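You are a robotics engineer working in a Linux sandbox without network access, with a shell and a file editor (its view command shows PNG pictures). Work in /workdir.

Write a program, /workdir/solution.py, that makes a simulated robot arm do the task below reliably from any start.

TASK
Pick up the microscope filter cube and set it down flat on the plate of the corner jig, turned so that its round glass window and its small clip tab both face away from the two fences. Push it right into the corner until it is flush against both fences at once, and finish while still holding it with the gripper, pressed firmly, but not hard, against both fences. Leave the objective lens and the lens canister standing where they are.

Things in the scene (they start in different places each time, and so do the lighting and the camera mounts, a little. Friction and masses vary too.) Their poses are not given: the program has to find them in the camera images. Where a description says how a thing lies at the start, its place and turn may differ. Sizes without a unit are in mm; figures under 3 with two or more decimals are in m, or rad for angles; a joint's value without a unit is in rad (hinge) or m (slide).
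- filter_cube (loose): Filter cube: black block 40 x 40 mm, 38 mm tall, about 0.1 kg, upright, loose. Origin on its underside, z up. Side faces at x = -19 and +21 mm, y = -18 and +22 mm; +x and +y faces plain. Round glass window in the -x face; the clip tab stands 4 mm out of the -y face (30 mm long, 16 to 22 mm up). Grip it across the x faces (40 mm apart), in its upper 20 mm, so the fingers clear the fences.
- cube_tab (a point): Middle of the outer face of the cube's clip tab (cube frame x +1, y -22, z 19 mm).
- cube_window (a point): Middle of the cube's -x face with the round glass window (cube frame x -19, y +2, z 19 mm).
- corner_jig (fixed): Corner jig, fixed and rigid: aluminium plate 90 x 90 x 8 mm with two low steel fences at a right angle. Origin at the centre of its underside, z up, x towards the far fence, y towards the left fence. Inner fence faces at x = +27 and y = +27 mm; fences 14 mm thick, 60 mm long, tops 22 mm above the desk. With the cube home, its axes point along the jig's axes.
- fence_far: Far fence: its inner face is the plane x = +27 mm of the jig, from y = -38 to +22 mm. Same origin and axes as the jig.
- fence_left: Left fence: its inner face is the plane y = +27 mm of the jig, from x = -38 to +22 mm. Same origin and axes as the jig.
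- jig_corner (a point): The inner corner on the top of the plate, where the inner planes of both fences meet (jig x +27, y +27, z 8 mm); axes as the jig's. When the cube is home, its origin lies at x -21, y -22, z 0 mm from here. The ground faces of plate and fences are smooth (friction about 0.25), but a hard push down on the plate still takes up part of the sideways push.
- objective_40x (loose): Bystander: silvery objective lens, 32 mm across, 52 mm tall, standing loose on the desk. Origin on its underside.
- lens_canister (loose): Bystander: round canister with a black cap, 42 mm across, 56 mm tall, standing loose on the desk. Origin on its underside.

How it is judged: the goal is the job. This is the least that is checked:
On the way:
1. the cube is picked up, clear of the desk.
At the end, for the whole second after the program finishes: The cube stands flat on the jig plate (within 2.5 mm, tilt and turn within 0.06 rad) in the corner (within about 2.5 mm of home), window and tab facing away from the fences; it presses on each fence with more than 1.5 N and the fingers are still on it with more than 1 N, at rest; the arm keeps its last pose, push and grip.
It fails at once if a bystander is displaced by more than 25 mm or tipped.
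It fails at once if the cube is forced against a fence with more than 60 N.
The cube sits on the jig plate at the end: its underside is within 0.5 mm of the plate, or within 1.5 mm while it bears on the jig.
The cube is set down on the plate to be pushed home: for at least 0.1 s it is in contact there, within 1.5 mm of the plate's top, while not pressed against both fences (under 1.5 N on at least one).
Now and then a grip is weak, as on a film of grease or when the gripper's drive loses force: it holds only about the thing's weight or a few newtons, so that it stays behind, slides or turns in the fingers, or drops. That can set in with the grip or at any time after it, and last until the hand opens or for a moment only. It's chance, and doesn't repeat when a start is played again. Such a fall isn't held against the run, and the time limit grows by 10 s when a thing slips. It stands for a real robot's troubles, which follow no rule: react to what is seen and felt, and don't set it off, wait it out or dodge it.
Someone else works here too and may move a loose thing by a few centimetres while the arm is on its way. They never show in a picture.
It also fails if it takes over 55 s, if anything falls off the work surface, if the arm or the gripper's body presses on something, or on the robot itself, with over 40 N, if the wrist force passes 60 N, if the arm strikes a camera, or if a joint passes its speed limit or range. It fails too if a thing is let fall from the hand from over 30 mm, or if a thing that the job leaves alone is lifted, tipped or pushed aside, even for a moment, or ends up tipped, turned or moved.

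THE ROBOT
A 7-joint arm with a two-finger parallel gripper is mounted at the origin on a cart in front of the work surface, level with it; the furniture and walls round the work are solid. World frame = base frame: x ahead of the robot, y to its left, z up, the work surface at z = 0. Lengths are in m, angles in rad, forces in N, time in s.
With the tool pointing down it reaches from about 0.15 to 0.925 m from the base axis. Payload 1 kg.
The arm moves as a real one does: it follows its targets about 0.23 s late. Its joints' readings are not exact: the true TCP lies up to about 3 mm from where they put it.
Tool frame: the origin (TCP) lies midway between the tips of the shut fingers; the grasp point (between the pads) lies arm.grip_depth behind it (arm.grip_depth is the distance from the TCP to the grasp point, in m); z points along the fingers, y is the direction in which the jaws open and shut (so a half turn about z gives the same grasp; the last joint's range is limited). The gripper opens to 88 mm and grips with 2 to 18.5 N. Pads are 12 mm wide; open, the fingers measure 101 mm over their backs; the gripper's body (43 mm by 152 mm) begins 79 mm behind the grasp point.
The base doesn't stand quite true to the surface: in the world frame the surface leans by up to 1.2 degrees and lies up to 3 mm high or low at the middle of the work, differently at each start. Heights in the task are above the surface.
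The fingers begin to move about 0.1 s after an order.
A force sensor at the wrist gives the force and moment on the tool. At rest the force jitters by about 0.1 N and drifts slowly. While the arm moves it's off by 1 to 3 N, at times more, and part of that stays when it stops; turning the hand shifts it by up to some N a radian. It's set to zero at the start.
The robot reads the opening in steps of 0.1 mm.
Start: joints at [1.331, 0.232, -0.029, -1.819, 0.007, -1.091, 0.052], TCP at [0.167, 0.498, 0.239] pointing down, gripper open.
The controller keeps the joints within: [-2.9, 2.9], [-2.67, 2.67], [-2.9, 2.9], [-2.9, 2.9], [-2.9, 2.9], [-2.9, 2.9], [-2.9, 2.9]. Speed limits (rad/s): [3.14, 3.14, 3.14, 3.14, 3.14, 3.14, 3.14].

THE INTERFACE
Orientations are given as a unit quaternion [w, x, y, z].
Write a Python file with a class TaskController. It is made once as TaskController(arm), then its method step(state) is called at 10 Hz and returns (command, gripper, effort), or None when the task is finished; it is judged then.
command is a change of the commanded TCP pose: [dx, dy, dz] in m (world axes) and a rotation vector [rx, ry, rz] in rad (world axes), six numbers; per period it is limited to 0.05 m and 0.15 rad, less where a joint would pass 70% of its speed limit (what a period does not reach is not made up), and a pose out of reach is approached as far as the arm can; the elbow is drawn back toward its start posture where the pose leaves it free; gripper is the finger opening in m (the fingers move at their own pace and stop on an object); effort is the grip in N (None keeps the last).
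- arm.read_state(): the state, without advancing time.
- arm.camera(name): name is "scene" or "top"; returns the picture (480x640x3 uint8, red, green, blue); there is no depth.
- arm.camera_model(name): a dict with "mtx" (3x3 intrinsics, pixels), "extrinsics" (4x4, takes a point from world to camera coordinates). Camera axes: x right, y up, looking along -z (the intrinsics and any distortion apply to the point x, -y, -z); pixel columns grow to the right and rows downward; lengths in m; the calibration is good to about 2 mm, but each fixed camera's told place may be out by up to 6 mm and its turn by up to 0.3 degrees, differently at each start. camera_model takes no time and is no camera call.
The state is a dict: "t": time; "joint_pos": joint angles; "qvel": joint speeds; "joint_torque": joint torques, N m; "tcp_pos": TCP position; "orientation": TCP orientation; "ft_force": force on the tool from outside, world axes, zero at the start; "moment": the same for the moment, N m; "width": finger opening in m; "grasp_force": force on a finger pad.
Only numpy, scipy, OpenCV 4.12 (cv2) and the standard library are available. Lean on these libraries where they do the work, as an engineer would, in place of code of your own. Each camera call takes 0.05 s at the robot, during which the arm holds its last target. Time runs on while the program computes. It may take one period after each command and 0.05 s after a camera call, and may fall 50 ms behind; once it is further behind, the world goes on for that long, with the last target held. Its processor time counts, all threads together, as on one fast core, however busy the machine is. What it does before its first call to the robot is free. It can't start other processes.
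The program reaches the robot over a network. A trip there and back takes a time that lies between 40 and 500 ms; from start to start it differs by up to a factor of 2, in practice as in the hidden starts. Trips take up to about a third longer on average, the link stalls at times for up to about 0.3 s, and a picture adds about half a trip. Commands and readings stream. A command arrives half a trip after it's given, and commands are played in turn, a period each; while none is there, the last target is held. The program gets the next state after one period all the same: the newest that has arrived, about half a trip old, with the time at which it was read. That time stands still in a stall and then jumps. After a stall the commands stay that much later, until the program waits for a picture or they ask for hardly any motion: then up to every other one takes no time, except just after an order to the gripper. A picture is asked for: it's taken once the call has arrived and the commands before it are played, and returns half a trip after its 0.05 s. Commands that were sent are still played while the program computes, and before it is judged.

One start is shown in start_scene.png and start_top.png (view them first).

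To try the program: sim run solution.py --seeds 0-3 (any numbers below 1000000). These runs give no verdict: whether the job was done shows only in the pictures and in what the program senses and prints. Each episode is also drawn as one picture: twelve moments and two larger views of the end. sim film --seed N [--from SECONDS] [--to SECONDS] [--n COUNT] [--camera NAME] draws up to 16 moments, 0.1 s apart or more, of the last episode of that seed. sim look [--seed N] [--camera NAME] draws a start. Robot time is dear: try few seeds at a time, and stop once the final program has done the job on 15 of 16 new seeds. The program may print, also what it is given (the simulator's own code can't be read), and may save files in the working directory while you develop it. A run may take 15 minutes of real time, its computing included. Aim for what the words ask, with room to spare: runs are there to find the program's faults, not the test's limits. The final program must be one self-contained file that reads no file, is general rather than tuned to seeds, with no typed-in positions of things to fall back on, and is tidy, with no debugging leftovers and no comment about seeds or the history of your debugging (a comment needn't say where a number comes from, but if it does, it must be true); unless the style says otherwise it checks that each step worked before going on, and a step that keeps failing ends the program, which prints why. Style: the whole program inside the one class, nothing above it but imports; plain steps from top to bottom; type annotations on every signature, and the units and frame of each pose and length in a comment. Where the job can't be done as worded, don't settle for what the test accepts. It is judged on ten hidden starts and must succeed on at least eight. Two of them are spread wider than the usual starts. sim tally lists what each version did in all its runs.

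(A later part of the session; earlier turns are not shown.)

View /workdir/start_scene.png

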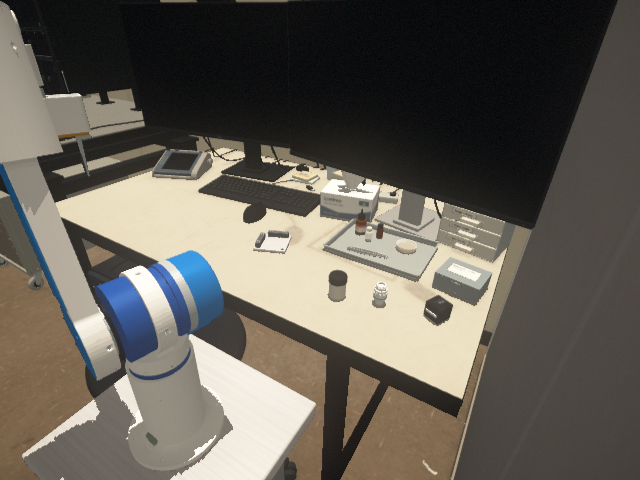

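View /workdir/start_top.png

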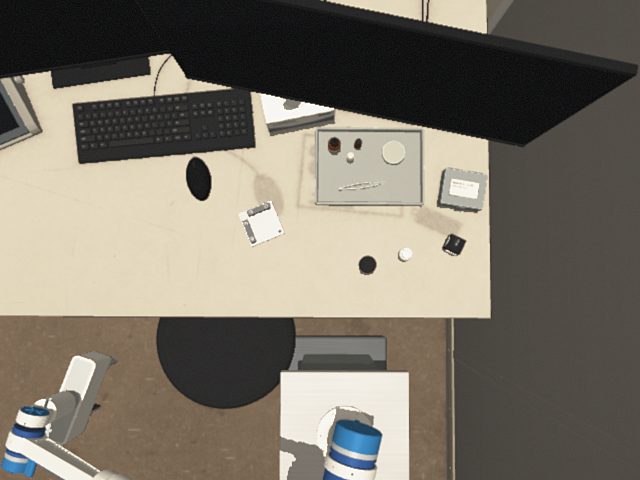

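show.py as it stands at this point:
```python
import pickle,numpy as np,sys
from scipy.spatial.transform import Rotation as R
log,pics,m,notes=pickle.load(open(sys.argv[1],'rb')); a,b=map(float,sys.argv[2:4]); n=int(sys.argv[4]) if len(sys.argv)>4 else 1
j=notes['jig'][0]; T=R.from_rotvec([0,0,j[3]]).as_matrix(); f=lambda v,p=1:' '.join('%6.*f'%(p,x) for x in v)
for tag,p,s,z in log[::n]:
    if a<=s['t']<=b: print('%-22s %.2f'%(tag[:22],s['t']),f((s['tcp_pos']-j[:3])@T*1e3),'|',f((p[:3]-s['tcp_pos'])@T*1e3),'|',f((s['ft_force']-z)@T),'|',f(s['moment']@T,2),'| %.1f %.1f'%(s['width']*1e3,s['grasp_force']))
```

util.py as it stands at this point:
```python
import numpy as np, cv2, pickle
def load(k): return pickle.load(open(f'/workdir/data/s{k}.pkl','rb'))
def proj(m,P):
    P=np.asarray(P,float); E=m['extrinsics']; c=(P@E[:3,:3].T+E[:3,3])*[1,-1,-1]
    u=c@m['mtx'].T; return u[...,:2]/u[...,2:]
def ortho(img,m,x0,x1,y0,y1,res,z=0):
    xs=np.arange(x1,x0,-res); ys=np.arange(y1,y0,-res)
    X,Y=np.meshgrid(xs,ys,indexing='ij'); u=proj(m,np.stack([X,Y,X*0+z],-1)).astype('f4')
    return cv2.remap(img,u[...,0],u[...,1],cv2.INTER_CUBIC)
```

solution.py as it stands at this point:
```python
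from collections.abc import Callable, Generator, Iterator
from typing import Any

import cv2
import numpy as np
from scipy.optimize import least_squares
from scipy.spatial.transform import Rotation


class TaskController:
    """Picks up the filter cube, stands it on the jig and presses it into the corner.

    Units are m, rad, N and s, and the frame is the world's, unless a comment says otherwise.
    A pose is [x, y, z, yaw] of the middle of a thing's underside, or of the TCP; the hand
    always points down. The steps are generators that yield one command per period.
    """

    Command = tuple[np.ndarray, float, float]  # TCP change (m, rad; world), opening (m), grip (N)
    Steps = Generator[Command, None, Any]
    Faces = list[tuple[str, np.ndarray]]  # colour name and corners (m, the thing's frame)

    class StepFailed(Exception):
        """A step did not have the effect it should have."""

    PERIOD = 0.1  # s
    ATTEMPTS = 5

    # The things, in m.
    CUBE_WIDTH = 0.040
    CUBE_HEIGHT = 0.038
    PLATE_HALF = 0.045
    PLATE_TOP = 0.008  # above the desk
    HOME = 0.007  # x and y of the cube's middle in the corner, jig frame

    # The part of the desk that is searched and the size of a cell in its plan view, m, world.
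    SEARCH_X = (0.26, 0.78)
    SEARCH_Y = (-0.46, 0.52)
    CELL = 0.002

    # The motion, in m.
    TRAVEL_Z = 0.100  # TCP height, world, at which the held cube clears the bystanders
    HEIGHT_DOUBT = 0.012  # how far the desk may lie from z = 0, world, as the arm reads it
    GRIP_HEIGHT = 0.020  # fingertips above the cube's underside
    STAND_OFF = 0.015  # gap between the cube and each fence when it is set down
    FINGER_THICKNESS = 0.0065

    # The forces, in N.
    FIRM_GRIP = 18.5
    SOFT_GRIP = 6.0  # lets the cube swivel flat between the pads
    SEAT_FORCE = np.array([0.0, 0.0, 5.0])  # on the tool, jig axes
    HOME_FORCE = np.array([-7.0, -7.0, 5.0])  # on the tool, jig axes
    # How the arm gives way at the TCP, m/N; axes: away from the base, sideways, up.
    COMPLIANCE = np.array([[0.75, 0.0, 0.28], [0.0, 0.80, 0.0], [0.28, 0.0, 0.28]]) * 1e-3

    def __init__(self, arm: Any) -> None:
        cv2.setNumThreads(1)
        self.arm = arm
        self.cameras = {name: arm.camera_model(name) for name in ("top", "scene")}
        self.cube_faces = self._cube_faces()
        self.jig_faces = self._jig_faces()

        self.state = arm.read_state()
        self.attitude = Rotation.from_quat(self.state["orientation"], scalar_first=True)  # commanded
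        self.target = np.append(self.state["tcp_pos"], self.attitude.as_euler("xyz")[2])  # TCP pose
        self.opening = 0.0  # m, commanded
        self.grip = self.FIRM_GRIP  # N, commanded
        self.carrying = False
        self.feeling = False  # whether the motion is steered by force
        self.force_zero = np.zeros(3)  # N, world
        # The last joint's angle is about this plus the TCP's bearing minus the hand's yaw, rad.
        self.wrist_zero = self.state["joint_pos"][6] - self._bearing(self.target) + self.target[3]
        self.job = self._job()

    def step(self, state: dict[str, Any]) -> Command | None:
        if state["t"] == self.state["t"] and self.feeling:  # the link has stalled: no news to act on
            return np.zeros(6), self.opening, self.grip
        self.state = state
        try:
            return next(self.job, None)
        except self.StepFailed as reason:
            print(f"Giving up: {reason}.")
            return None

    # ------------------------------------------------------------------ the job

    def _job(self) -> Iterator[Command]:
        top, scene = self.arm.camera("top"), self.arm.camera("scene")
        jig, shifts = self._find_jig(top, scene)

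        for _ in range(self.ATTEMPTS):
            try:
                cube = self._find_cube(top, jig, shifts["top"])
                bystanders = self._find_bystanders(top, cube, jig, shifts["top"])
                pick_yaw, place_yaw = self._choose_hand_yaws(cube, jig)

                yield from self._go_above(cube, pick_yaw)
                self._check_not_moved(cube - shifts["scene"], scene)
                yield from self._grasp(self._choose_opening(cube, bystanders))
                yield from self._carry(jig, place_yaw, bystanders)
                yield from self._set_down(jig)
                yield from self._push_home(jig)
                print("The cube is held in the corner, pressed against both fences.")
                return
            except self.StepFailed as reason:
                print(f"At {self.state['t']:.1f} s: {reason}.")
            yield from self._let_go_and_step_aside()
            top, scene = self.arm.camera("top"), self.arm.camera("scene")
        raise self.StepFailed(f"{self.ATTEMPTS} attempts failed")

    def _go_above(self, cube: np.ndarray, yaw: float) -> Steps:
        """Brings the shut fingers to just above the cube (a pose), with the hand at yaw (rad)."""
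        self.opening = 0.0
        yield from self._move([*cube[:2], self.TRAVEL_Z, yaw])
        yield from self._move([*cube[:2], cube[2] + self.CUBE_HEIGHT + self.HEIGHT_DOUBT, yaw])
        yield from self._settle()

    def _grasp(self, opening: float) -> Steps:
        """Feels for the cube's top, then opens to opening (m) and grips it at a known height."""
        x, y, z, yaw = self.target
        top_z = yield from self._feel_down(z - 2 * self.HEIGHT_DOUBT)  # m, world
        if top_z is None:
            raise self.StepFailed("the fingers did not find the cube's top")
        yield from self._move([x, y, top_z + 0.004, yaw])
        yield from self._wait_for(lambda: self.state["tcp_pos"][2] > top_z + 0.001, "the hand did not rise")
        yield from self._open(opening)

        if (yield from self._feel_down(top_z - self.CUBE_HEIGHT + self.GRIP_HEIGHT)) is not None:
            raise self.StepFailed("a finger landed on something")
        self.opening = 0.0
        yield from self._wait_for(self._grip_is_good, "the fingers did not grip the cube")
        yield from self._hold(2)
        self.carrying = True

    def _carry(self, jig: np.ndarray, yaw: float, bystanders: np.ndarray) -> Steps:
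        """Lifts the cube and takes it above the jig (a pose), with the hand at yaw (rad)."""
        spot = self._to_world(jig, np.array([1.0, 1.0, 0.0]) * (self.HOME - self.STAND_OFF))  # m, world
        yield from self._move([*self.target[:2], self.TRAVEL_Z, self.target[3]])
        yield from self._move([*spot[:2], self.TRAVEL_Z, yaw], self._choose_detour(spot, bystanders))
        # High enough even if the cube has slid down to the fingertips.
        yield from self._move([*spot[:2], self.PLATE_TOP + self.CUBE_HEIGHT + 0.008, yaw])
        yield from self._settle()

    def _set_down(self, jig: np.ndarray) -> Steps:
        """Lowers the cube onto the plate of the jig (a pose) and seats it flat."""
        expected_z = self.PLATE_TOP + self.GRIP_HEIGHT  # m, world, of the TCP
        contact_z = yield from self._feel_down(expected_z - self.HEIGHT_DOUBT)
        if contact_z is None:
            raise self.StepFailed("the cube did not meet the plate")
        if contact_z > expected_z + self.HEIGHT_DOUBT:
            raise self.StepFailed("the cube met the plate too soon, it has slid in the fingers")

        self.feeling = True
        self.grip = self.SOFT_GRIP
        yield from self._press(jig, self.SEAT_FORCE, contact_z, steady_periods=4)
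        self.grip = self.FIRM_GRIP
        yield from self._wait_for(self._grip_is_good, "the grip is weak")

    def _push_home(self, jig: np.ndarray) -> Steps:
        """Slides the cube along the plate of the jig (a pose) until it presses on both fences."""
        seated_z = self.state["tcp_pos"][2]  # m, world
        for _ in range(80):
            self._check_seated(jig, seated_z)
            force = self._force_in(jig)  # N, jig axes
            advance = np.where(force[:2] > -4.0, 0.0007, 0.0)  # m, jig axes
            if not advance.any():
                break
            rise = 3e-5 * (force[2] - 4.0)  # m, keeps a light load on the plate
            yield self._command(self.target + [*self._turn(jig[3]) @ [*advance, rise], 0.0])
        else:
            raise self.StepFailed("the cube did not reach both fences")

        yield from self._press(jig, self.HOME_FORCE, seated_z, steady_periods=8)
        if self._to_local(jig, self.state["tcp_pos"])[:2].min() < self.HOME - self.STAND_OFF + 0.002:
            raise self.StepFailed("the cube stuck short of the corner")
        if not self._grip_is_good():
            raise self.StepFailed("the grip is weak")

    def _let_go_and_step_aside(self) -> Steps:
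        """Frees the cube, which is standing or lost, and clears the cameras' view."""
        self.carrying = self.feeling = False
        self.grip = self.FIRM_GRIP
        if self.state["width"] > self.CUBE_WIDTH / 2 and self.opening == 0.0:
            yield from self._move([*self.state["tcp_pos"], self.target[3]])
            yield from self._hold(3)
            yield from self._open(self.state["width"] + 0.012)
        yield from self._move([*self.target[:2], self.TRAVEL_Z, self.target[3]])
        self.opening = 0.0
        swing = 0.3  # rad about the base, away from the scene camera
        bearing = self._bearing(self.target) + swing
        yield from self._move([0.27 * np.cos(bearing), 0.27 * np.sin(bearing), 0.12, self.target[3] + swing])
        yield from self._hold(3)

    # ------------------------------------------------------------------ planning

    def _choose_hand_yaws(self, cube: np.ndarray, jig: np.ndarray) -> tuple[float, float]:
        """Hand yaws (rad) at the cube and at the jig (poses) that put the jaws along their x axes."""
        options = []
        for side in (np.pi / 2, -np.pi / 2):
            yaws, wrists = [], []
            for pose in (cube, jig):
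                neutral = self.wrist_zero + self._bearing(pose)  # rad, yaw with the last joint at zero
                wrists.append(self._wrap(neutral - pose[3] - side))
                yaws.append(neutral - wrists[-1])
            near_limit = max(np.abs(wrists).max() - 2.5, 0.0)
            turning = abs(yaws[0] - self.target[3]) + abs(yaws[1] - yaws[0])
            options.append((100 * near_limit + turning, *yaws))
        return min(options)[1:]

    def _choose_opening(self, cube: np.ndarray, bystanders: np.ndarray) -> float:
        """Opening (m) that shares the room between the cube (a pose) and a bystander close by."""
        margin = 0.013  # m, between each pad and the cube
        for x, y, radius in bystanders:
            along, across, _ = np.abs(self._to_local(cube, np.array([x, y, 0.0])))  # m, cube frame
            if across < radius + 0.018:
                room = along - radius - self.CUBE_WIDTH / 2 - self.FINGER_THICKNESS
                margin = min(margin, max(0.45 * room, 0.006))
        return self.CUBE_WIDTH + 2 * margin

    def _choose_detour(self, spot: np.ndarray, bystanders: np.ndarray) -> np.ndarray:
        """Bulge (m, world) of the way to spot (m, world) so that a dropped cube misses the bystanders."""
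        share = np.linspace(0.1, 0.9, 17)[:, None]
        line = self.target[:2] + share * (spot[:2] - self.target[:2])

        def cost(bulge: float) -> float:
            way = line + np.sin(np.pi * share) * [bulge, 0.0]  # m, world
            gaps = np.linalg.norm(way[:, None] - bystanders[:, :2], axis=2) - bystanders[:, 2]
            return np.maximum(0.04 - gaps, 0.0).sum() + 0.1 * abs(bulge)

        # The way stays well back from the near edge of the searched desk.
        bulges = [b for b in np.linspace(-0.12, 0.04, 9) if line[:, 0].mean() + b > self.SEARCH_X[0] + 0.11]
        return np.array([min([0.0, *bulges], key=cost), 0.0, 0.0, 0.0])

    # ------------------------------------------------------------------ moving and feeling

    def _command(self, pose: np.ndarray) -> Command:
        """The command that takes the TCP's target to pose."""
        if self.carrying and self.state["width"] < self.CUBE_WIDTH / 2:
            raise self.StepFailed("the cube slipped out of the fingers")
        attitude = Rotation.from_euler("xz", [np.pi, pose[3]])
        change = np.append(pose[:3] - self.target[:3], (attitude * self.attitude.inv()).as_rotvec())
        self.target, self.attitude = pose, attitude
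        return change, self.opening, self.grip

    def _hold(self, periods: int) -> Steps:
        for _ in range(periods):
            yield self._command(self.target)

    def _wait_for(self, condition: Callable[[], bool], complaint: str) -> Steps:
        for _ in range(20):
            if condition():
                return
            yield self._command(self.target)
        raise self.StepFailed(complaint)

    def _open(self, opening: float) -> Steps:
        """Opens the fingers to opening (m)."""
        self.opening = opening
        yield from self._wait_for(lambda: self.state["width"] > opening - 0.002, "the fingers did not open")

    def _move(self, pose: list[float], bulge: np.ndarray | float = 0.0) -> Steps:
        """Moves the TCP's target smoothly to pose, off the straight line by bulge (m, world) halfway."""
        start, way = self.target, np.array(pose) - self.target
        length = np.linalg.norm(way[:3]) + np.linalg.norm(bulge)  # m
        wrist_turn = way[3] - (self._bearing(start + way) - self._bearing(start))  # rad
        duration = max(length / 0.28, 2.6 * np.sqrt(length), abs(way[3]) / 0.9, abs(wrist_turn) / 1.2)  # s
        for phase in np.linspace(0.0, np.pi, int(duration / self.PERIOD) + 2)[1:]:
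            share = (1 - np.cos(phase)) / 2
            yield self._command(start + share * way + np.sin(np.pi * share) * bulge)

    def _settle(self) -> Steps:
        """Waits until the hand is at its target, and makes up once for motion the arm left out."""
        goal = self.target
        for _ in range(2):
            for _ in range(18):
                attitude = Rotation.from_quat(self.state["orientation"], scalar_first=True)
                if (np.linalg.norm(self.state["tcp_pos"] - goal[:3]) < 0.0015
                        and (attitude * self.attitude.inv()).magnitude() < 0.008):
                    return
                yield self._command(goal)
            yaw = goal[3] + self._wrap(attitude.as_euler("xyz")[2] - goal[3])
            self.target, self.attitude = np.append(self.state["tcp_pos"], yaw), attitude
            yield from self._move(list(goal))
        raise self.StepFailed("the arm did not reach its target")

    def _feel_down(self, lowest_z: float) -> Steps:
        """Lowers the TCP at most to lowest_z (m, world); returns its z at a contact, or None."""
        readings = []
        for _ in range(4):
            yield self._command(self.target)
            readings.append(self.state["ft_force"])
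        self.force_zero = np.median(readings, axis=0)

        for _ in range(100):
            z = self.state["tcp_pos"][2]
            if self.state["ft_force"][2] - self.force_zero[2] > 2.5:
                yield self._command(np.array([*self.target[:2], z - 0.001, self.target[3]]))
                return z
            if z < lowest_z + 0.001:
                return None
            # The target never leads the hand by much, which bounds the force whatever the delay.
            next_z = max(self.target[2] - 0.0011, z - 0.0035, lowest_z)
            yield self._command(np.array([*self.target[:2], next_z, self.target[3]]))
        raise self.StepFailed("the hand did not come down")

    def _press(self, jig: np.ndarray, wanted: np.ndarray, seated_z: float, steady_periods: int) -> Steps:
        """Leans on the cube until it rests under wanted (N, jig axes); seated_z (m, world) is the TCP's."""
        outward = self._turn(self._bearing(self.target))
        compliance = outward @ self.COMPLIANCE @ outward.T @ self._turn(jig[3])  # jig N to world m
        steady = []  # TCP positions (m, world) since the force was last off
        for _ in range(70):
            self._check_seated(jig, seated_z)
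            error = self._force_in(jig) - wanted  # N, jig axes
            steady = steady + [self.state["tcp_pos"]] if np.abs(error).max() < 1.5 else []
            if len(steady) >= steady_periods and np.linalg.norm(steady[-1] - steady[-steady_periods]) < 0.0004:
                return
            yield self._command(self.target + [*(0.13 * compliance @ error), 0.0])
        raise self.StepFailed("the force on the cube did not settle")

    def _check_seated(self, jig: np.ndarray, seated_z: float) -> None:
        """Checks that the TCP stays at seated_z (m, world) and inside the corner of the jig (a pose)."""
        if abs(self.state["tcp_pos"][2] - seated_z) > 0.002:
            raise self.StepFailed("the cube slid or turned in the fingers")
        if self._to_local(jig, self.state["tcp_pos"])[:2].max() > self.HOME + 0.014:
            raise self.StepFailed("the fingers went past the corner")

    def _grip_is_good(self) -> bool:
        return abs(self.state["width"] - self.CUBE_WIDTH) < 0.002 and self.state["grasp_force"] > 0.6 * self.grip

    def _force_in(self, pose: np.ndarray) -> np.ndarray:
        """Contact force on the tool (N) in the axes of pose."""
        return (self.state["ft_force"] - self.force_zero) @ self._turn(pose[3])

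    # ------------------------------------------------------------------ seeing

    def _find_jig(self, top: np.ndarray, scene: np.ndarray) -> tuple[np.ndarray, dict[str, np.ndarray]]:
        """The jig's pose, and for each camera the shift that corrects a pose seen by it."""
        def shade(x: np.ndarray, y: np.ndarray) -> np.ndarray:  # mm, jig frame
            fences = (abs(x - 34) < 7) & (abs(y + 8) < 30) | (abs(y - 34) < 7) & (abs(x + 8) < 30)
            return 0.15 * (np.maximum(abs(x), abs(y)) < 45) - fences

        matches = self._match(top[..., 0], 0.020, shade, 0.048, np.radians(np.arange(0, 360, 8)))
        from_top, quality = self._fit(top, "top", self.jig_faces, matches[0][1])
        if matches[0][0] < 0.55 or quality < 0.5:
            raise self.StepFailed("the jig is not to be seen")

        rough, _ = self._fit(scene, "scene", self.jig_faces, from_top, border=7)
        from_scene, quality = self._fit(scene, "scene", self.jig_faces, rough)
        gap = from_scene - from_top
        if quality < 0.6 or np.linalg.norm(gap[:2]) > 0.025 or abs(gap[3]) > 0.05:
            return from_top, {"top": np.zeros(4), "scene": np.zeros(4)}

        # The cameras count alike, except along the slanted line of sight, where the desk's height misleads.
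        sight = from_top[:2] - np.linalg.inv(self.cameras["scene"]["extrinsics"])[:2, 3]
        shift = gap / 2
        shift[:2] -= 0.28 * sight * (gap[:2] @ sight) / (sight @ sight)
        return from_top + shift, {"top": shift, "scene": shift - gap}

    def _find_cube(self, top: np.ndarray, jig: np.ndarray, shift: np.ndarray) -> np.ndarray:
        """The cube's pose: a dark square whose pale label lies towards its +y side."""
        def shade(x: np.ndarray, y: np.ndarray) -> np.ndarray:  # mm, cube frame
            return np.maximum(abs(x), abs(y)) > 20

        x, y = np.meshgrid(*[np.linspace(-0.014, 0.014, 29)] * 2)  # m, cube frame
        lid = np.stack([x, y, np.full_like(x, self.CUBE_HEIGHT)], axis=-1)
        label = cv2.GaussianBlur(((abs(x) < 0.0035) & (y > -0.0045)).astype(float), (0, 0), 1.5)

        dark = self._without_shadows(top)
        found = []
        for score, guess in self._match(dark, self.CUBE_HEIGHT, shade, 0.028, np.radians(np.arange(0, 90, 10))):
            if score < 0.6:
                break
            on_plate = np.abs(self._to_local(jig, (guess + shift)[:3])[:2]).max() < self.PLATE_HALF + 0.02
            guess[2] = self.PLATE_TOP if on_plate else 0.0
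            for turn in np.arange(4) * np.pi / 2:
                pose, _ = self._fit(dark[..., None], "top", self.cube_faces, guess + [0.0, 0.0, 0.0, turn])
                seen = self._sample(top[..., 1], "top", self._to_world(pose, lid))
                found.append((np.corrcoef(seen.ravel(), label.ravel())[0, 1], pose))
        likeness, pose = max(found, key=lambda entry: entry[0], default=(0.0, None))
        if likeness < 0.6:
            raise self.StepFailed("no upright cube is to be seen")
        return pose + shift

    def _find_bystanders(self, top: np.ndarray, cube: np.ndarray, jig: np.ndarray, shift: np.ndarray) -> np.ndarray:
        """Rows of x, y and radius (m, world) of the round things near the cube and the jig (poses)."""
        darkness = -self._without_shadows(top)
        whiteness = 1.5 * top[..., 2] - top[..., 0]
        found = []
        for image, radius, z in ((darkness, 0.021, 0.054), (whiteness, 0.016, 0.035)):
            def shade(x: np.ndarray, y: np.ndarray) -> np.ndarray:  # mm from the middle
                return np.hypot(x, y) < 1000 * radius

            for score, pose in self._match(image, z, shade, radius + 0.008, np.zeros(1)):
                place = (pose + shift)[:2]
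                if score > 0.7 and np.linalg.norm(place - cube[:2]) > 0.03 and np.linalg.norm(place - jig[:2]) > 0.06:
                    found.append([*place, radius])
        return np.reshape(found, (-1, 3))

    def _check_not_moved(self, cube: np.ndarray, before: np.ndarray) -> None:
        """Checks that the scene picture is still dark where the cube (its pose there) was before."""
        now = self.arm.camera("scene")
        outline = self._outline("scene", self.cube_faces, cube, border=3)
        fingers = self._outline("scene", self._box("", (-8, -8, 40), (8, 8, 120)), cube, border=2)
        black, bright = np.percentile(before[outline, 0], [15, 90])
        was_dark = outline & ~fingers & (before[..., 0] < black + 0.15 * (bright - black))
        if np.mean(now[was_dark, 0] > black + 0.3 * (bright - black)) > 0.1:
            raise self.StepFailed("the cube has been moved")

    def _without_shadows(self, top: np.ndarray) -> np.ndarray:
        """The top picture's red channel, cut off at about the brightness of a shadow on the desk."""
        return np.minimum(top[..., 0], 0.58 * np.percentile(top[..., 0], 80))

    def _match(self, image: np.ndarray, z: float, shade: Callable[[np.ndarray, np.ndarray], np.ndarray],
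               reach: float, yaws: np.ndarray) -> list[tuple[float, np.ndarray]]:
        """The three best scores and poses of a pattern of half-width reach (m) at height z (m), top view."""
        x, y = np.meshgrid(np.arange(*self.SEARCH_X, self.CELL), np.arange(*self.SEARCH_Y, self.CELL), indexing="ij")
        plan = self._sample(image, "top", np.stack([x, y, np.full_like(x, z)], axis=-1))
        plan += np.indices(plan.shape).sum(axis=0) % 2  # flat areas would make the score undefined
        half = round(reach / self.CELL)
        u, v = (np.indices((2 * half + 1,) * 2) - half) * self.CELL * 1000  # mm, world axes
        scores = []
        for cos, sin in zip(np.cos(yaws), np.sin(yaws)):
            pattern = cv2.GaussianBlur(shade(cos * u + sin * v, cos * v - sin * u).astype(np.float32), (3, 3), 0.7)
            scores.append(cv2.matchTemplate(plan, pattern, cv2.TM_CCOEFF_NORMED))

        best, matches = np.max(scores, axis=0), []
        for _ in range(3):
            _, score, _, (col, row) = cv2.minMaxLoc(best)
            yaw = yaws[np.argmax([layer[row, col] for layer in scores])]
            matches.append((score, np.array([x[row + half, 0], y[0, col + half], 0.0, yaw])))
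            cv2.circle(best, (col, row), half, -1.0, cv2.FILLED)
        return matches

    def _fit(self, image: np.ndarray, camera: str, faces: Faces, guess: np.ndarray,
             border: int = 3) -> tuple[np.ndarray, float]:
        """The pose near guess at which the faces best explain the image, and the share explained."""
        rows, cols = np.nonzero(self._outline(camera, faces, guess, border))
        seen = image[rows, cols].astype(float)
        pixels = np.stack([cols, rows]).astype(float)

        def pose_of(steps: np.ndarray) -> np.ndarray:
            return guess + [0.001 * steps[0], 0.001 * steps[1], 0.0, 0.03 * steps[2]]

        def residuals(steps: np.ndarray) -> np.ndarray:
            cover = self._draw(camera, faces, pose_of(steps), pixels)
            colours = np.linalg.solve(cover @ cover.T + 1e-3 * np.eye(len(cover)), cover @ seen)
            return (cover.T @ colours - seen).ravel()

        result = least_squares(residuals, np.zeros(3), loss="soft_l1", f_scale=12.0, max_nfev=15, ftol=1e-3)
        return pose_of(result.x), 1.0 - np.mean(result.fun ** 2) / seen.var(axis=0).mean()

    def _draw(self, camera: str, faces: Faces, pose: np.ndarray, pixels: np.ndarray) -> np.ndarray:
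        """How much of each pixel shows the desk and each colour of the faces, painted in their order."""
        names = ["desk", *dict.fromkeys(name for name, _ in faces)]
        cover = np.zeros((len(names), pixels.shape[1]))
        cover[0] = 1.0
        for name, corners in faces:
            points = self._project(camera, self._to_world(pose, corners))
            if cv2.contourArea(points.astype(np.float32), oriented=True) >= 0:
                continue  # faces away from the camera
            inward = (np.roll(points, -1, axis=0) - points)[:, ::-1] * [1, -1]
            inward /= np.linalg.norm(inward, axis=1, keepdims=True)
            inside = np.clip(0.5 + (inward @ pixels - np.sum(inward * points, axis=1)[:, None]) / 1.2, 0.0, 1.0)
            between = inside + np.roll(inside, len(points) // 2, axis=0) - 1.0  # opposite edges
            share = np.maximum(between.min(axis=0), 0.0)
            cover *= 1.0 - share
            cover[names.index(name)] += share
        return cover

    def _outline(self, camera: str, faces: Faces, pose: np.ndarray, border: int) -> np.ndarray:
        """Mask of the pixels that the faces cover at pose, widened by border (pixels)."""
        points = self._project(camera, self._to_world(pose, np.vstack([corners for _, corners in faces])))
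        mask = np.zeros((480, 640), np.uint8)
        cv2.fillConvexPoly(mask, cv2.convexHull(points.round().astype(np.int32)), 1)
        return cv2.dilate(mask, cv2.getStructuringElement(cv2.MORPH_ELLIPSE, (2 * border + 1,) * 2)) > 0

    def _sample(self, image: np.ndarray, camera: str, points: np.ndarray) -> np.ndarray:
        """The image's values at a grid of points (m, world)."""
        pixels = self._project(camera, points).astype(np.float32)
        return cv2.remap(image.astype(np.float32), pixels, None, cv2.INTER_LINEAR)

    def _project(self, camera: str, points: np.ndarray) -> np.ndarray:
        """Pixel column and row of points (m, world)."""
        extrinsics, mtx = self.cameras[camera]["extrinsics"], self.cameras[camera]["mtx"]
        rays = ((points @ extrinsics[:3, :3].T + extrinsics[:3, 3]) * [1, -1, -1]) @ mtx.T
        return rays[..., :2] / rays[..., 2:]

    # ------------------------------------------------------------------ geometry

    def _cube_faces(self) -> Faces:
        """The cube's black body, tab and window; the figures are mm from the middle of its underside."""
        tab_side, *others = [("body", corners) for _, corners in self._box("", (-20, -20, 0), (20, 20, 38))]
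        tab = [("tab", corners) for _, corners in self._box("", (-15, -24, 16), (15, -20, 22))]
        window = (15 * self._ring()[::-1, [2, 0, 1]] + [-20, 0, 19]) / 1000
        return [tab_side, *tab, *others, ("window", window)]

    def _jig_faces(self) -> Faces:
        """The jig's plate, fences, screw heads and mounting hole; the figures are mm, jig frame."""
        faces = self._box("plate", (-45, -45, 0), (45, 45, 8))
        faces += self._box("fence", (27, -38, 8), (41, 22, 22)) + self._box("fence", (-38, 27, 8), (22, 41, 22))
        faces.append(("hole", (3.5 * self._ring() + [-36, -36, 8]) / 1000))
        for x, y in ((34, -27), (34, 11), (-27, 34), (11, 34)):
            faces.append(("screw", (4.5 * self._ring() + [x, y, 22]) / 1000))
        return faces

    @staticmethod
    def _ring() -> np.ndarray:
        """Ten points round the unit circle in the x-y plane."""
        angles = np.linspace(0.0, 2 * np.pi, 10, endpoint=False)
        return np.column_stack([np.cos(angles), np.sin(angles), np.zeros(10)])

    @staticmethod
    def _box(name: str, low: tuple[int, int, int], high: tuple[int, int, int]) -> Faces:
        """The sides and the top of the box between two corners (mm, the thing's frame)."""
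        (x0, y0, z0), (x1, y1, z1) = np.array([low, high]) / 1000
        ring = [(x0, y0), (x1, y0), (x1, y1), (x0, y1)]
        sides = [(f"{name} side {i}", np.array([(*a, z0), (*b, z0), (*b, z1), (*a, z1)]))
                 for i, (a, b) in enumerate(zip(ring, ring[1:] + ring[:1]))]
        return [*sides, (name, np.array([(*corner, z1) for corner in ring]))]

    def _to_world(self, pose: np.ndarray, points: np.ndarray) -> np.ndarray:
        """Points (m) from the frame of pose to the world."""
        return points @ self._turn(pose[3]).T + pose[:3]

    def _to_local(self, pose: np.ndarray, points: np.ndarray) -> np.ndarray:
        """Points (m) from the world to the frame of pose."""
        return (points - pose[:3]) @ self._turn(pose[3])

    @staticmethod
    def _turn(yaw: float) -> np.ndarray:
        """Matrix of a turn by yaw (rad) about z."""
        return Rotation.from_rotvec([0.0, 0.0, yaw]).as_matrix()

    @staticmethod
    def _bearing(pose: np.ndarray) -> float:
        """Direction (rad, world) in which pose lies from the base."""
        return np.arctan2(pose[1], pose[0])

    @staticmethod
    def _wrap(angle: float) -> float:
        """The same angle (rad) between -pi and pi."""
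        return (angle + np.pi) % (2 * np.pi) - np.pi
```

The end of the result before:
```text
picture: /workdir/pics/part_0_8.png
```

```bash
cd /workdir; python3 show.py logs/219793360_1309.pkl 18.9 23 2; python3 -c "
from util import *
log,pics,m,notes=pickle.load(open('logs/219793360_1309.pkl','rb'))
print([(n,t) for n,t,_ in pics])
o=[]
for n,t,im in pics:
    P=[.482,-.194,.02] if t<20 else [.44,.13,.02]
    x,y=proj(m[n],P).round().astype(int); o.append(cv2.resize(im[y-30:y+30,x-30:x+30],None,fx=5,fy=5,interpolation=cv2.INTER_CUBIC))
o+=[o[0]*0]*(10-len(o))
cv2.imwrite('pics/a.png',np.vstack([np.hstack(o[:5]),np.hstack(o[5:])])[...,::-1])"
```

View /workdir/pics/part_0_8.png

View /workdir/pics/a.png

```text
_carry/_move           18.99  -49.9 -330.0   99.9 |   -2.2   25.1    0.1 |   -0.2   -0.3   -0.8 |   0.01  -0.00   0.03 | 39.9 18.4
_carry/_move           19.19  -50.6 -322.7  100.2 |   -2.3   35.1   -0.2 |   -0.3    0.1   -0.9 |  -0.00  -0.01   0.01 | 39.9 18.4
_carry/_move           19.40  -51.1 -310.9  100.3 |   -2.4   43.8   -0.3 |    0.1   -0.0   -0.0 |  -0.02   0.00   0.01 | 39.9 18.5
_carry/_move           19.59  -51.7 -296.1  100.3 |   -2.0   52.3   -0.3 |   -0.8    0.6   -1.1 |  -0.01   0.00   0.00 | 39.9 18.5
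_carry/_move           19.80  -52.3 -276.3  100.4 |   -0.9   57.8   -0.4 |   -0.9    0.2   -0.8 |   0.01   0.00   0.01 | 39.9 18.5
_carry/_move           19.99  -52.6 -255.2  100.4 |    1.0   63.2   -0.4 |   -1.4    0.8   -1.2 |   0.02  -0.02  -0.02 | 39.9 18.5
_carry/_move           20.20  -52.3 -229.9  100.4 |    3.6   64.7   -0.4 |   -2.0    0.4   -1.1 |   0.00   0.01  -0.02 | 39.9 18.5
_carry/_move           20.40  -51.1 -204.0  100.4 |    6.5   65.4   -0.4 |   -2.1    0.5   -0.5 |  -0.00  -0.01  -0.01 | 39.9 18.5
_carry/_move           20.59  -48.9 -178.4  100.4 |    9.6   65.3   -0.4 |   -1.8    1.1   -1.1 |   0.01   0.01  -0.02 | 39.9 18.5
_carry/_move           20.79  -45.3 -151.7  100.8 |   11.9   62.4   -0.8 |   -2.0    1.8   -1.7 |  -0.01   0.01  -0.02 | 39.9 18.5
_carry/_move           20.99  -40.6 -125.7  101.4 |   13.3   58.0   -1.4 |   -2.2    2.2   -0.6 |   0.00  -0.02  -0.02 | 39.9 18.5
_carry/_move           21.20  -36.1 -100.0  100.7 |   14.6   51.2   -0.7 |   -0.9    3.0   -0.7 |  -0.01  -0.00  -0.01 | 39.9 18.5
_carry/_move           21.39  -30.3  -78.3  100.8 |   13.9   45.2   -0.8 |   -1.1    3.5   -1.1 |   0.00   0.01  -0.01 | 39.9 18.5
_carry/_move           21.60  -24.2  -57.3  100.7 |   11.9   36.3   -0.7 |   -1.4    3.6   -1.3 |  -0.01   0.00  -0.00 | 39.9 18.5
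_carry/_move           21.80  -18.9  -40.2  100.7 |    9.3   27.5   -0.7 |   -0.5    3.5   -0.9 |   0.01  -0.00  -0.01 | 39.9 18.5
_carry/_move           22.00  -14.5  -26.5  100.7 |    6.3   17.9   -0.7 |    0.4    4.0   -1.0 |  -0.00  -0.00  -0.00 | 39.9 18.5
_carry/_move           22.19  -11.4  -18.3  101.1 |    3.4   10.3   -4.1 |    0.0    3.3   -0.8 |   0.00  -0.01   0.00 | 39.9 18.5
_carry/_move           22.40   -9.4  -11.7  100.7 |    1.4    3.7  -23.7 |    0.6    3.6   -1.0 |  -0.00   0.00   0.00 | 39.9 18.5
_carry/_move           22.60   -7.2   -8.2   98.7 |   -0.8    0.2  -41.6 |    0.8    3.9   -0.7 |   0.02  -0.00   0.00 | 39.9 18.5
_carry/_settle         22.80   -6.9   -7.9   86.0 |   -1.1   -0.1  -32.0 |    0.5    3.0   -0.7 |   0.00  -0.01   0.02 | 39.9 18.5
_carry/_settle         23.00   -8.0   -8.1   65.7 |   -0.0    0.1  -11.7 |    0.7    3.8   -1.6 |   0.00  -0.01   0.02 | 39.9 18.5
[('top', 0.0917), ('scene', 0.2167), ('scene', 5.3417), ('top', 7.7667), ('scene', 7.8833), ('scene', 10.6), ('top', 31.8333), ('scene', 31.9667), ('scene', 34.5583)]
```

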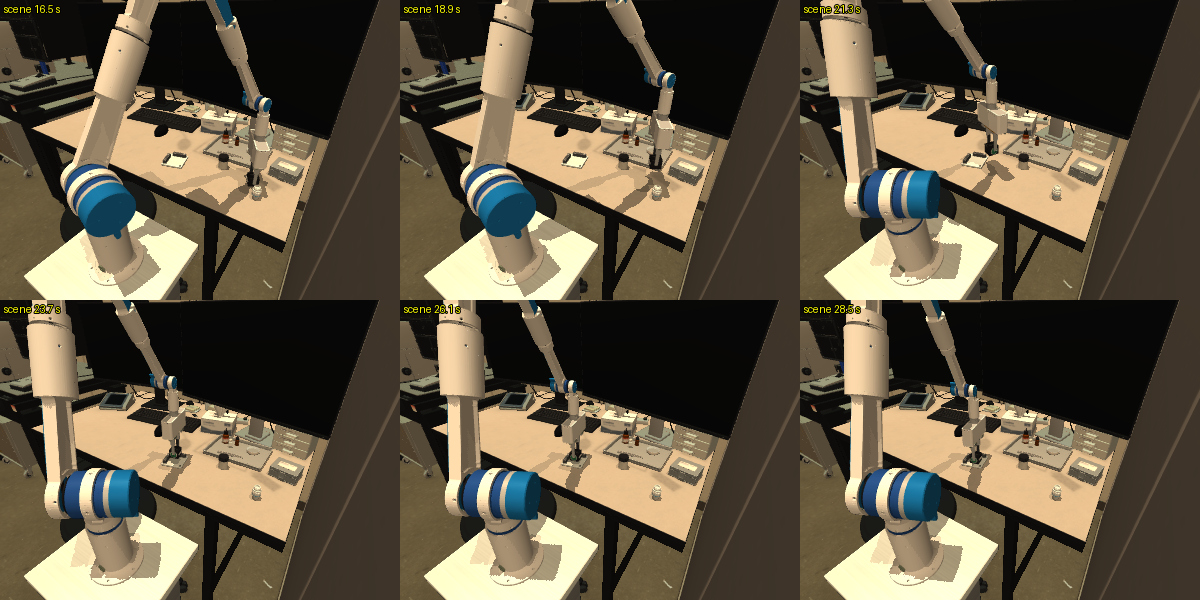

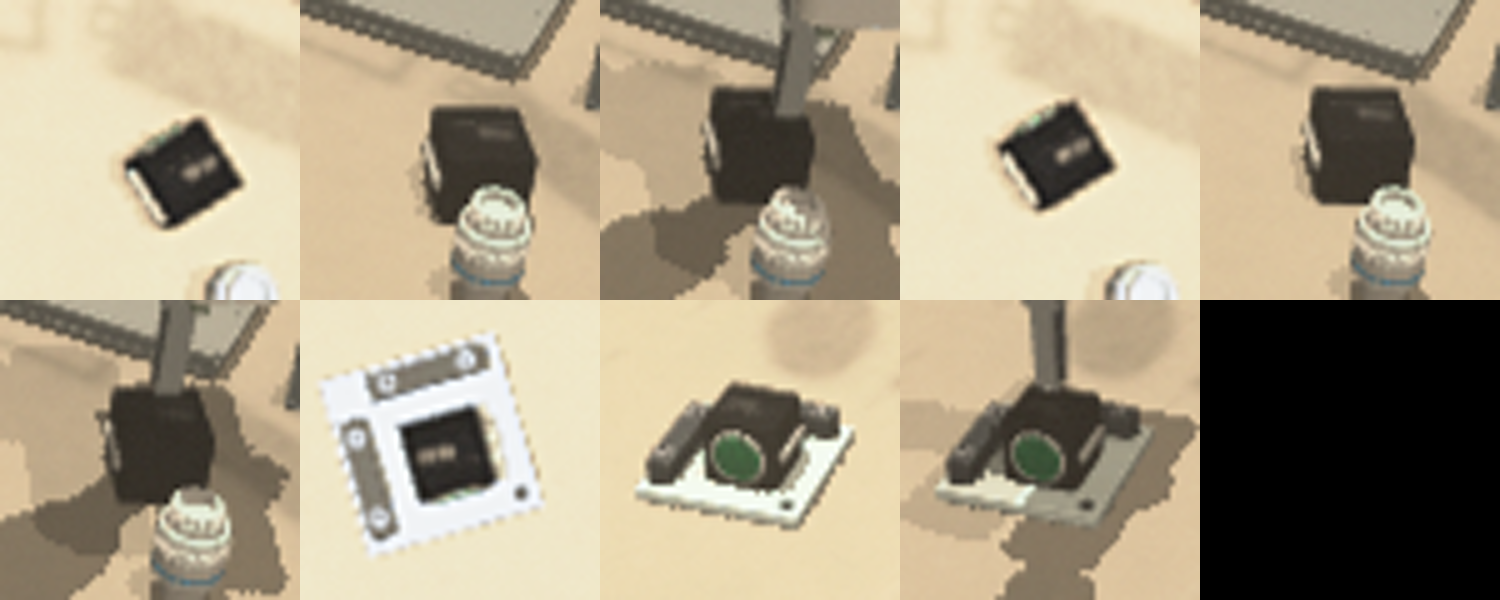

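```bash
cd /workdir; python3 - <<'E'
import re
s=open('/workdir/solution.py').read()
def between(a,b,new):
    global s
    i=s.index(a); j=s.index(b,i); s=s[:i]+new+s[j:]
def rep(a,b):
    global s
    assert a in s,a
    s=s.replace(a,b)
rep('''        """A step did not have the effect it should have."""
''','''        """A step did not have the effect it should have."""

    class GripSlipped(StepFailed):
        """The grip gave way while the cube stood on the plate."""
''')
rep('''                yield from self._set_down(jig)
                yield from self._push_home(jig)
''','''                yield from self._set_down()
                yield from self._push_home_with_regrips(jig)
''')
between('        if (yield from self._feel_down(top_z - self.CUBE','    def _carry','''        if (yield from self._feel_down(top_z - 0.004)) is not None:
            raise self.StepFailed("a finger landed on something")
        yield from self._move([x, y, top_z - self.CUBE_HEIGHT + self.GRIP_HEIGHT, yaw])
        yield from self._settle()
        self.opening = 0.0
        yield from self._wait_for(self._grip_is_good, "the fingers did not grip the cube")
        self.carrying = True

''')
rep('''        x, y, z, yaw = self.target
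''','''        x, y, z, yaw = self.target
        yield from self._zero_force()
''')
between('    def _set_down','    def _let_go_and','''    def _set_down(self) -> Steps:
        """Lowers the cube until it meets the plate."""
        expected_z = self.PLATE_TOP + self.GRIP_HEIGHT  # m, world, of the TCP
        yield from self._zero_force()
        if (yield from self._feel_down(expected_z + self.HEIGHT_DOUBT, lead=0.007)) is not None:
            raise self.StepFailed("the cube met something too soon")
        if (yield from self._feel_down(expected_z - self.HEIGHT_DOUBT)) is None:
            raise self.StepFailed("the cube did not meet the plate")

    def _push_home_with_regrips(self, jig: np.ndarray) -> Steps:
        """Pushes the cube home in the jig (a pose), and takes a new grip on the spot if the grip slips."""
        for _ in range(2):
            try:
                return (yield from self._push_home(jig))
            except self.GripSlipped as reason:
                print(f"At {self.state['t']:.1f} s: {reason}.")
            spot = self._to_local(jig, self.state["tcp_pos"])  # m, jig frame
            spot[1] = min(spot[1], self.HOME)
            spot[2] += self.CUBE_HEIGHT - self.GRIP_HEIGHT + self.HEIGHT_DOUBT
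            yield from self._let_go()
            yield from self._move([*self._to_world(jig, spot), self.target[3]])
            yield from self._settle()
            self.opening = 0.0
            yield from self._wait_for(lambda: self.state["width"] < 0.003, "the fingers did not shut")
            yield from self._grasp(self.CUBE_WIDTH + 0.016)
        yield from self._push_home(jig)

    def _push_home(self, jig: np.ndarray) -> Steps:
        """Seats the cube on the plate of the jig (a pose) and slides it until it presses on both fences."""
        self.feeling = True
        contact_z = self.state["tcp_pos"][2]  # m, world
        yield from self._press(jig, self.SEAT_FORCE, contact_z, steady_periods=3)

        seated_z = self.state["tcp_pos"][2]  # m, world
        for _ in range(80):
            self._check_grip(jig, contact_z)
            force = self._force_in(jig)  # N, jig axes
            advance = np.where(force[:2] > -4.0, 0.0007, 0.0)  # m, jig axes
            if not advance.any():
                break
            rise = 3e-5 * (force[2] - self.SEAT_FORCE[2])  # m
            yield self._command(self.target + [*self._turn(jig[3]) @ [*advance, rise], 0.0])
        else:
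            raise self.StepFailed("the cube did not reach both fences")

        yield from self._press(jig, self.HOME_FORCE, contact_z, steady_periods=8)
        if self.state["tcp_pos"][2] > seated_z + 0.0015:
            raise self.GripSlipped("the cube has tipped up on a fence")
        if self._to_local(jig, self.state["tcp_pos"])[:2].min() < self.HOME - 0.014:
            raise self.StepFailed("the cube stuck short of the corner")

    def _let_go(self) -> Steps:
        """Takes the load off the standing cube and opens the fingers a little."""
        self.carrying = self.feeling = False
        yield from self._move([*self.state["tcp_pos"], self.target[3]])
        yield from self._hold(2)
        yield from self._open(self.state["width"] + 0.012)

''')
between('        self.carrying = self.feeling = False\n        self.grip','        yield from self._move([*self.target[:2], self.TRAVEL_Z, self.target[3]])\n        self.opening','''        self.carrying = self.feeling = False
        if self.state["width"] > self.CUBE_WIDTH / 2 and self.opening == 0.0:
            yield from self._let_go()
''')
between('    def _feel_down','    def _grip_is_good','''    def _zero_force(self) -> Steps:
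        """Takes the force reading of the hand at rest, touching nothing, as zero."""
        readings = []
        for _ in range(4):
            yield self._command(self.target)
            readings.append(self.state["ft_force"])
        self.force_zero = np.median(readings, axis=0)

    def _feel_down(self, lowest_z: float, lead: float = 0.004) -> Steps:
        """Lowers the TCP at most to lowest_z (m, world); returns its z at a contact, or None.

        The target is never more than lead (m) below the hand, which bounds the force whatever the delay.
        """
        for _ in range(100):
            z = self.state["tcp_pos"][2]
            if self.state["ft_force"][2] - self.force_zero[2] > 2.5:
                yield self._command(np.array([*self.target[:2], z - 0.001, self.target[3]]))
                return z
            if z < lowest_z + 0.002:
                return None
            next_z = min(max(z - lead, self.target[2] - lead / 3, lowest_z), self.target[2])
            yield self._command(np.array([*self.target[:2], next_z, self.target[3]]))
        raise self.StepFailed("the hand did not come down")

    def _press(self, jig: np.ndarray, wanted: np.ndarray, contact_z: float, steady_periods: int) -> Steps:
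        """Leans on the cube until it rests under the wanted force (N, axes of the pose jig).

        contact_z (m, world) is where the TCP was when the cube met the plate.
        """
        outward = self._turn(self._bearing(self.target))
        compliance = outward @ self.COMPLIANCE @ outward.T @ self._turn(jig[3])  # N, jig axes, to m, world
        tolerance = np.array([1.2, 1.2, 3.0])  # N
        steady = []  # TCP positions (m, world) since the force was last off
        for _ in range(70):
            self._check_grip(jig, contact_z)
            error = self._force_in(jig) - wanted  # N, jig axes
            steady = steady + [self.state["tcp_pos"]] if np.all(np.abs(error) < tolerance) else []
            if len(steady) >= steady_periods and np.linalg.norm(steady[-1] - steady[-steady_periods]) < 0.0004:
                return
            yield self._command(self.target + [*(0.12 * compliance @ error), 0.0])
        raise self.GripSlipped("the force on the cube did not settle")

    def _check_grip(self, jig: np.ndarray, contact_z: float) -> None:
        """Checks that the fingers neither sink below contact_z (m, world) nor pass the jig's (a pose) corner."""
        if not self._grip_is_good():
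            raise self.GripSlipped("the grip is weak")
        if self.state["tcp_pos"][2] < contact_z - 0.003:
            raise self.GripSlipped("the cube slid or turned in the fingers")
        if self._to_local(jig, self.state["tcp_pos"])[:2].max() > self.HOME + 0.014:
            raise self.GripSlipped("the fingers went past the corner")

''')
rep('''    FIRM_GRIP = 18.5
    SOFT_GRIP = 6.0  # lets the cube swivel flat between the pads
''','''    GRIP = 18.5
''')
rep("        self.grip = self.FIRM_GRIP  # N, commanded\n","")
rep("self.grip\n","self.GRIP\n")
rep("[0.0, 0.0, 5.0]","[0.0, 0.0, 7.0]"); rep("[-7.0, -7.0, 5.0]","[-7.5, -7.5, 7.0]")
rep("GRIP_HEIGHT = 0.020","GRIP_HEIGHT = 0.021")
rep("np.mean(now[was_dark, 0] > black + 0.3 * (bright - black)) > 0.1:","np.mean(now[was_dark, 0] > before[was_dark, 0] + 0.1 * (bright - black)) > 0.1:")
open('/workdir/solution.py','w').write(s)
E
grep -n "self.grip\b" solution.py
cat > tilt.txt <<'E'

B2=TaskController
class TaskController(B2):
    tilt=0.
    def _grasp(s,o):
        s.n=getattr(s,'n',0)+1
        if s.n==1:
            s.tilt=0.12; yield from s._hold(10)
        yield from super()._grasp(o)
    def _carry(s,*a):
        yield from s._move([*s.target[:2],.08,s.target[3]]); yield from s._hold(3); s.tilt=0.; yield from super()._carry(*a)
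    def _command(s,pose):
        old=s.attitude; c,w,e=super()._command(pose)
        s.attitude=s.attitude*Rotation.from_rotvec([0,s.tilt,0]); c[3:]=(s.attitude*old.inv()).as_rotvec(); return c,w,e
E
cat solution.py wrap.txt tilt.txt > dev_tilt.py; sim run dev_tilt.py --seeds 4 | tee o.txt; python3 show.py $(grep -o '/workdir/logs/.*pkl' o.txt) 18.5 40
```

```text
seed 4: ran (24.66 s, 0.57 s of it while the program computed)
  peaks (forces smoothed over 0.04 s; joint_speed as a share of its limit): {'wrist_N': 15.76, 'joint_speed': 0.33}
  printed:
    jig [0.64  0.166 0.    5.904] gap [3.6 2.3 0.  0.5]
    cube [ 0.462 -0.021  0.     5.754] open 0.066 by [[0.471, -0.121, 0.021], [0.459, -0.269, 0.016]]
    The cube is held in the corner, pressed against both fences.
    _go_above 0.0 _grasp 4.2 _carry 10.5 _set_down 14.3 _push_home_with_regrips 17.1  23.3
    end F [-7.7 -7.7  8.8] tcp-home [6.8 1.8 3.3] maxq7 1.32 /workdir/logs/220123674_1531.pkl
seed 4 drawn, picture: /workdir/pics/film_17_4.png
1 run
_push_home_with_regrip 18.50   -3.4   -3.8   31.2 |    2.2    2.6   -1.1 |   -0.9   -1.0    6.8 |  -0.06   0.23   0.02 | 39.9 18.5
_push_home_with_regrip 18.60   -2.6   -3.1   31.2 |    2.1    2.7   -1.0 |   -0.9   -0.9    6.6 |  -0.06   0.19   0.00 | 39.9 18.5
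_push_home_with_regrip 18.69   -1.9   -2.6   31.2 |    2.1    2.8   -1.0 |   -1.0   -0.9    6.9 |  -0.04   0.22   0.02 | 39.9 18.5
_push_home_with_regrip 18.80   -1.1   -1.9   31.2 |    2.0    2.9   -1.0 |   -0.8   -0.9    6.7 |  -0.04   0.22   0.03 | 39.9 18.5
_push_home_with_regrip 18.89   -0.4   -1.4   31.2 |    2.0    3.0   -1.0 |   -0.9   -1.1    6.9 |  -0.05   0.20   0.01 | 39.9 18.5
_push_home_with_regrip 18.99    0.3   -0.8   31.2 |    2.0    3.1   -1.0 |   -0.7   -0.9    7.0 |  -0.05   0.22   0.02 | 39.9 18.5
_push_home_with_regrip 19.10    1.1   -0.1   31.1 |    1.9    3.2   -1.0 |   -0.6   -0.9    6.7 |  -0.02   0.22   0.01 | 39.9 18.5
_push_home_with_regrip 19.20    1.9    0.4   31.1 |    1.8    3.3   -1.0 |   -0.7   -0.9    6.5 |  -0.03   0.23   0.01 | 39.9 18.5
_push_home_with_regrip 19.29    2.6    0.9   31.1 |    1.8    3.5   -1.0 |   -0.5   -0.8    6.3 |  -0.04   0.21   0.02 | 39.9 18.5
_push_home_with_regrip 19.40    3.4    1.6   31.1 |    1.7    3.6   -1.0 |   -0.9   -0.8    6.6 |  -0.02   0.21   0.01 | 39.9 18.5
_push_home_with_regrip 19.50    4.2    2.1   31.1 |    1.6    3.7   -1.0 |   -0.8   -0.7    6.5 |  -0.01   0.21   0.00 | 39.9 18.5
_push_home_with_regrip 19.59    4.9    2.6   31.1 |    1.6    3.9   -1.1 |   -0.8   -0.5    6.3 |  -0.03   0.20   0.01 | 39.9 18.5
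_push_home_with_regrip 19.70    5.7    3.4   31.1 |    1.5    3.9   -1.1 |   -0.6   -1.2    6.2 |  -0.06   0.19   0.03 | 39.9 18.5
_push_home_with_regrip 19.80    6.4    4.2   31.1 |    1.5    3.7   -1.1 |   -0.8   -0.8    6.4 |  -0.07   0.17   0.01 | 39.9 18.5
_push_home_with_regrip 19.89    7.0    4.9   31.1 |    1.6    3.7   -1.1 |   -0.7   -0.8    6.8 |  -0.06   0.17   0.02 | 39.9 18.5
_push_home_with_regrip 19.99    7.7    5.7   31.0 |    1.6    3.7   -1.1 |   -0.5   -0.9    6.6 |  -0.06   0.17   0.01 | 39.9 18.5
_push_home_with_regrip 20.10    8.5    6.4   31.0 |    1.6    3.6   -1.1 |   -0.7   -0.7    6.3 |  -0.05   0.19   0.00 | 39.9 18.5
_push_home_with_regrip 20.19    9.1    7.1   31.0 |    1.6    3.7   -1.1 |   -0.8   -0.8    6.6 |  -0.06   0.20   0.02 | 39.9 18.5
_push_home_with_regrip 20.29    9.8    7.8   31.0 |    1.6    3.6   -1.1 |   -0.6   -0.9    6.5 |  -0.06   0.18   0.01 | 39.9 18.5
_push_home_with_regrip 20.40   10.3    8.2   31.0 |    1.8    3.9   -1.0 |   -1.3   -1.6    7.6 |  -0.21   0.35   0.05 | 39.9 18.5
_push_home_with_regrip 20.49   10.7    8.3   31.0 |    2.1    4.5   -1.0 |   -2.0   -2.5    8.5 |  -0.38   0.45   0.08 | 39.9 18.5
_push_home_with_regrip 20.60   11.3    8.4   31.0 |    2.2    5.2   -0.9 |   -2.2   -3.8    9.3 |  -0.58   0.51   0.10 | 39.9 18.5
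_push_home_with_regrip 20.69   11.8    8.5   31.0 |    2.4    5.1   -0.8 |   -2.4   -4.8   10.0 |  -0.77   0.55   0.11 | 39.9 18.5
_push_home_with_regrip 20.79   12.3    8.5   31.0 |    2.6    5.0   -0.7 |   -3.1   -6.0   10.8 |  -0.98   0.62   0.14 | 39.9 18.5
_push_home_with_regrip 20.89   12.8    8.6   31.0 |    2.8    5.0   -0.6 |   -3.1   -6.9   11.4 |  -1.19   0.66   0.15 | 39.9 18.5
_push_home_with_regrip 21.00   13.5    8.6   31.1 |    2.8    5.0   -0.5 |   -3.3   -6.9   11.2 |  -1.17   0.70   0.16 | 39.9 18.5
_push_home_with_regrip 21.09   13.6    8.6   31.0 |    3.1    5.1   -0.3 |   -5.0   -6.9   12.1 |  -1.18   0.98   0.19 | 39.9 18.5
_push_home_with_regrip 21.20   13.6    8.6   31.0 |    3.3    5.3   -0.0 |   -6.3   -6.9   12.7 |  -1.16   1.19   0.17 | 39.9 18.5
_push_home_with_regrip 21.29   13.7    8.6   31.0 |    3.5    5.5    0.2 |   -7.4   -7.1   13.5 |  -1.16   1.37   0.19 | 39.9 18.5
_push_home_with_regrip 21.39   13.7    8.6   31.0 |    3.6    5.6    0.4 |   -7.8   -7.1   13.5 |  -1.23   1.43   0.16 | 39.9 18.5
_push_home_with_regrip 21.49   13.7    8.6   31.1 |    3.7    5.7    0.6 |   -8.1   -7.3   13.3 |  -1.25   1.48   0.17 | 39.9 18.5
_push_home_with_regrip 21.60   13.7    8.6   31.1 |    3.8    5.8    0.8 |   -8.1   -7.6   13.0 |  -1.25   1.50   0.18 | 39.9 18.5
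_push_home_with_regrip 21.70   13.7    8.6   31.1 |    3.8    5.9    0.9 |   -8.2   -7.6   12.6 |  -1.29   1.49   0.19 | 39.9 18.5
_push_home_with_regrip 21.80   13.7    8.6   31.1 |    3.9    6.0    1.1 |   -8.0   -7.4   12.4 |  -1.30   1.49   0.19 | 39.9 18.5
_push_home_with_regrip 21.90   13.7    8.7   31.1 |    4.0    6.1    1.2 |   -7.9   -7.5   12.0 |  -1.29   1.49   0.20 | 39.9 18.5
_push_home_with_regrip 21.99   13.7    8.7   31.1 |    4.1    6.2    1.3 |   -8.1   -7.5   11.7 |  -1.33   1.48   0.18 | 39.9 18.5
_push_home_with_regrip 22.09   13.7    8.7   31.2 |    4.2    6.3    1.5 |   -7.7   -7.6   11.2 |  -1.32   1.47   0.20 | 39.9 18.5
_push_home_with_regrip 22.19   13.8    8.7   31.2 |    4.3    6.3    1.6 |   -7.7   -7.5   11.1 |  -1.32   1.47   0.21 | 39.9 18.5
_push_home_with_regrip 22.30   13.8    8.7   31.2 |    4.3    6.4    1.7 |   -7.9   -7.5   10.7 |  -1.35   1.44   0.21 | 39.9 18.5
_push_home_with_regrip 22.39   13.8    8.7   31.2 |    4.4    6.5    1.8 |   -7.7   -7.6   10.6 |  -1.33   1.41   0.22 | 39.9 18.5
_push_home_with_regrip 22.49   13.8    8.7   31.2 |    4.5    6.5    1.9 |   -7.9   -7.6   10.5 |  -1.37   1.42   0.22 | 39.9 18.5
_push_home_with_regrip 22.59   13.8    8.7   31.2 |    4.5    6.5    2.0 |   -7.7   -7.7   10.0 |  -1.35   1.44   0.21 | 39.9 18.5
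_push_home_with_regrip 22.69   13.8    8.8   31.2 |    4.6    6.6    2.0 |   -7.8   -7.6    9.7 |  -1.37   1.44   0.21 | 39.9 18.5
_push_home_with_regrip 22.80   13.8    8.8   31.2 |    4.6    6.6    2.1 |   -7.9   -7.7    9.7 |  -1.36   1.40   0.23 | 39.9 18.5
_push_home_with_regrip 22.90   13.8    8.8   31.2 |    4.6    6.7    2.2 |   -7.8   -7.5    9.5 |  -1.36   1.42   0.22 | 39.9 18.5
_push_home_with_regrip 22.99   13.8    8.8   31.2 |    4.7    6.7    2.2 |   -7.7   -7.5    9.4 |  -1.37   1.43   0.23 | 39.9 18.5
_push_home_with_regrip 23.09   13.8    8.8   31.3 |    4.7    6.7    2.3 |   -7.8   -7.7    9.3 |  -1.37   1.42   0.21 | 39.9 18.5
_push_home_with_regrip 23.19   13.8    8.8   31.3 |    4.8    6.7    2.4 |   -7.6   -7.6    9.2 |  -1.38   1.41   0.23 | 39.9 18.5
                       23.30   13.8    8.8   31.3 |    4.8    6.7    2.3 |   -7.7   -7.7    8.8 |  -1.38   1.42   0.22 | 39.9 18.5
```

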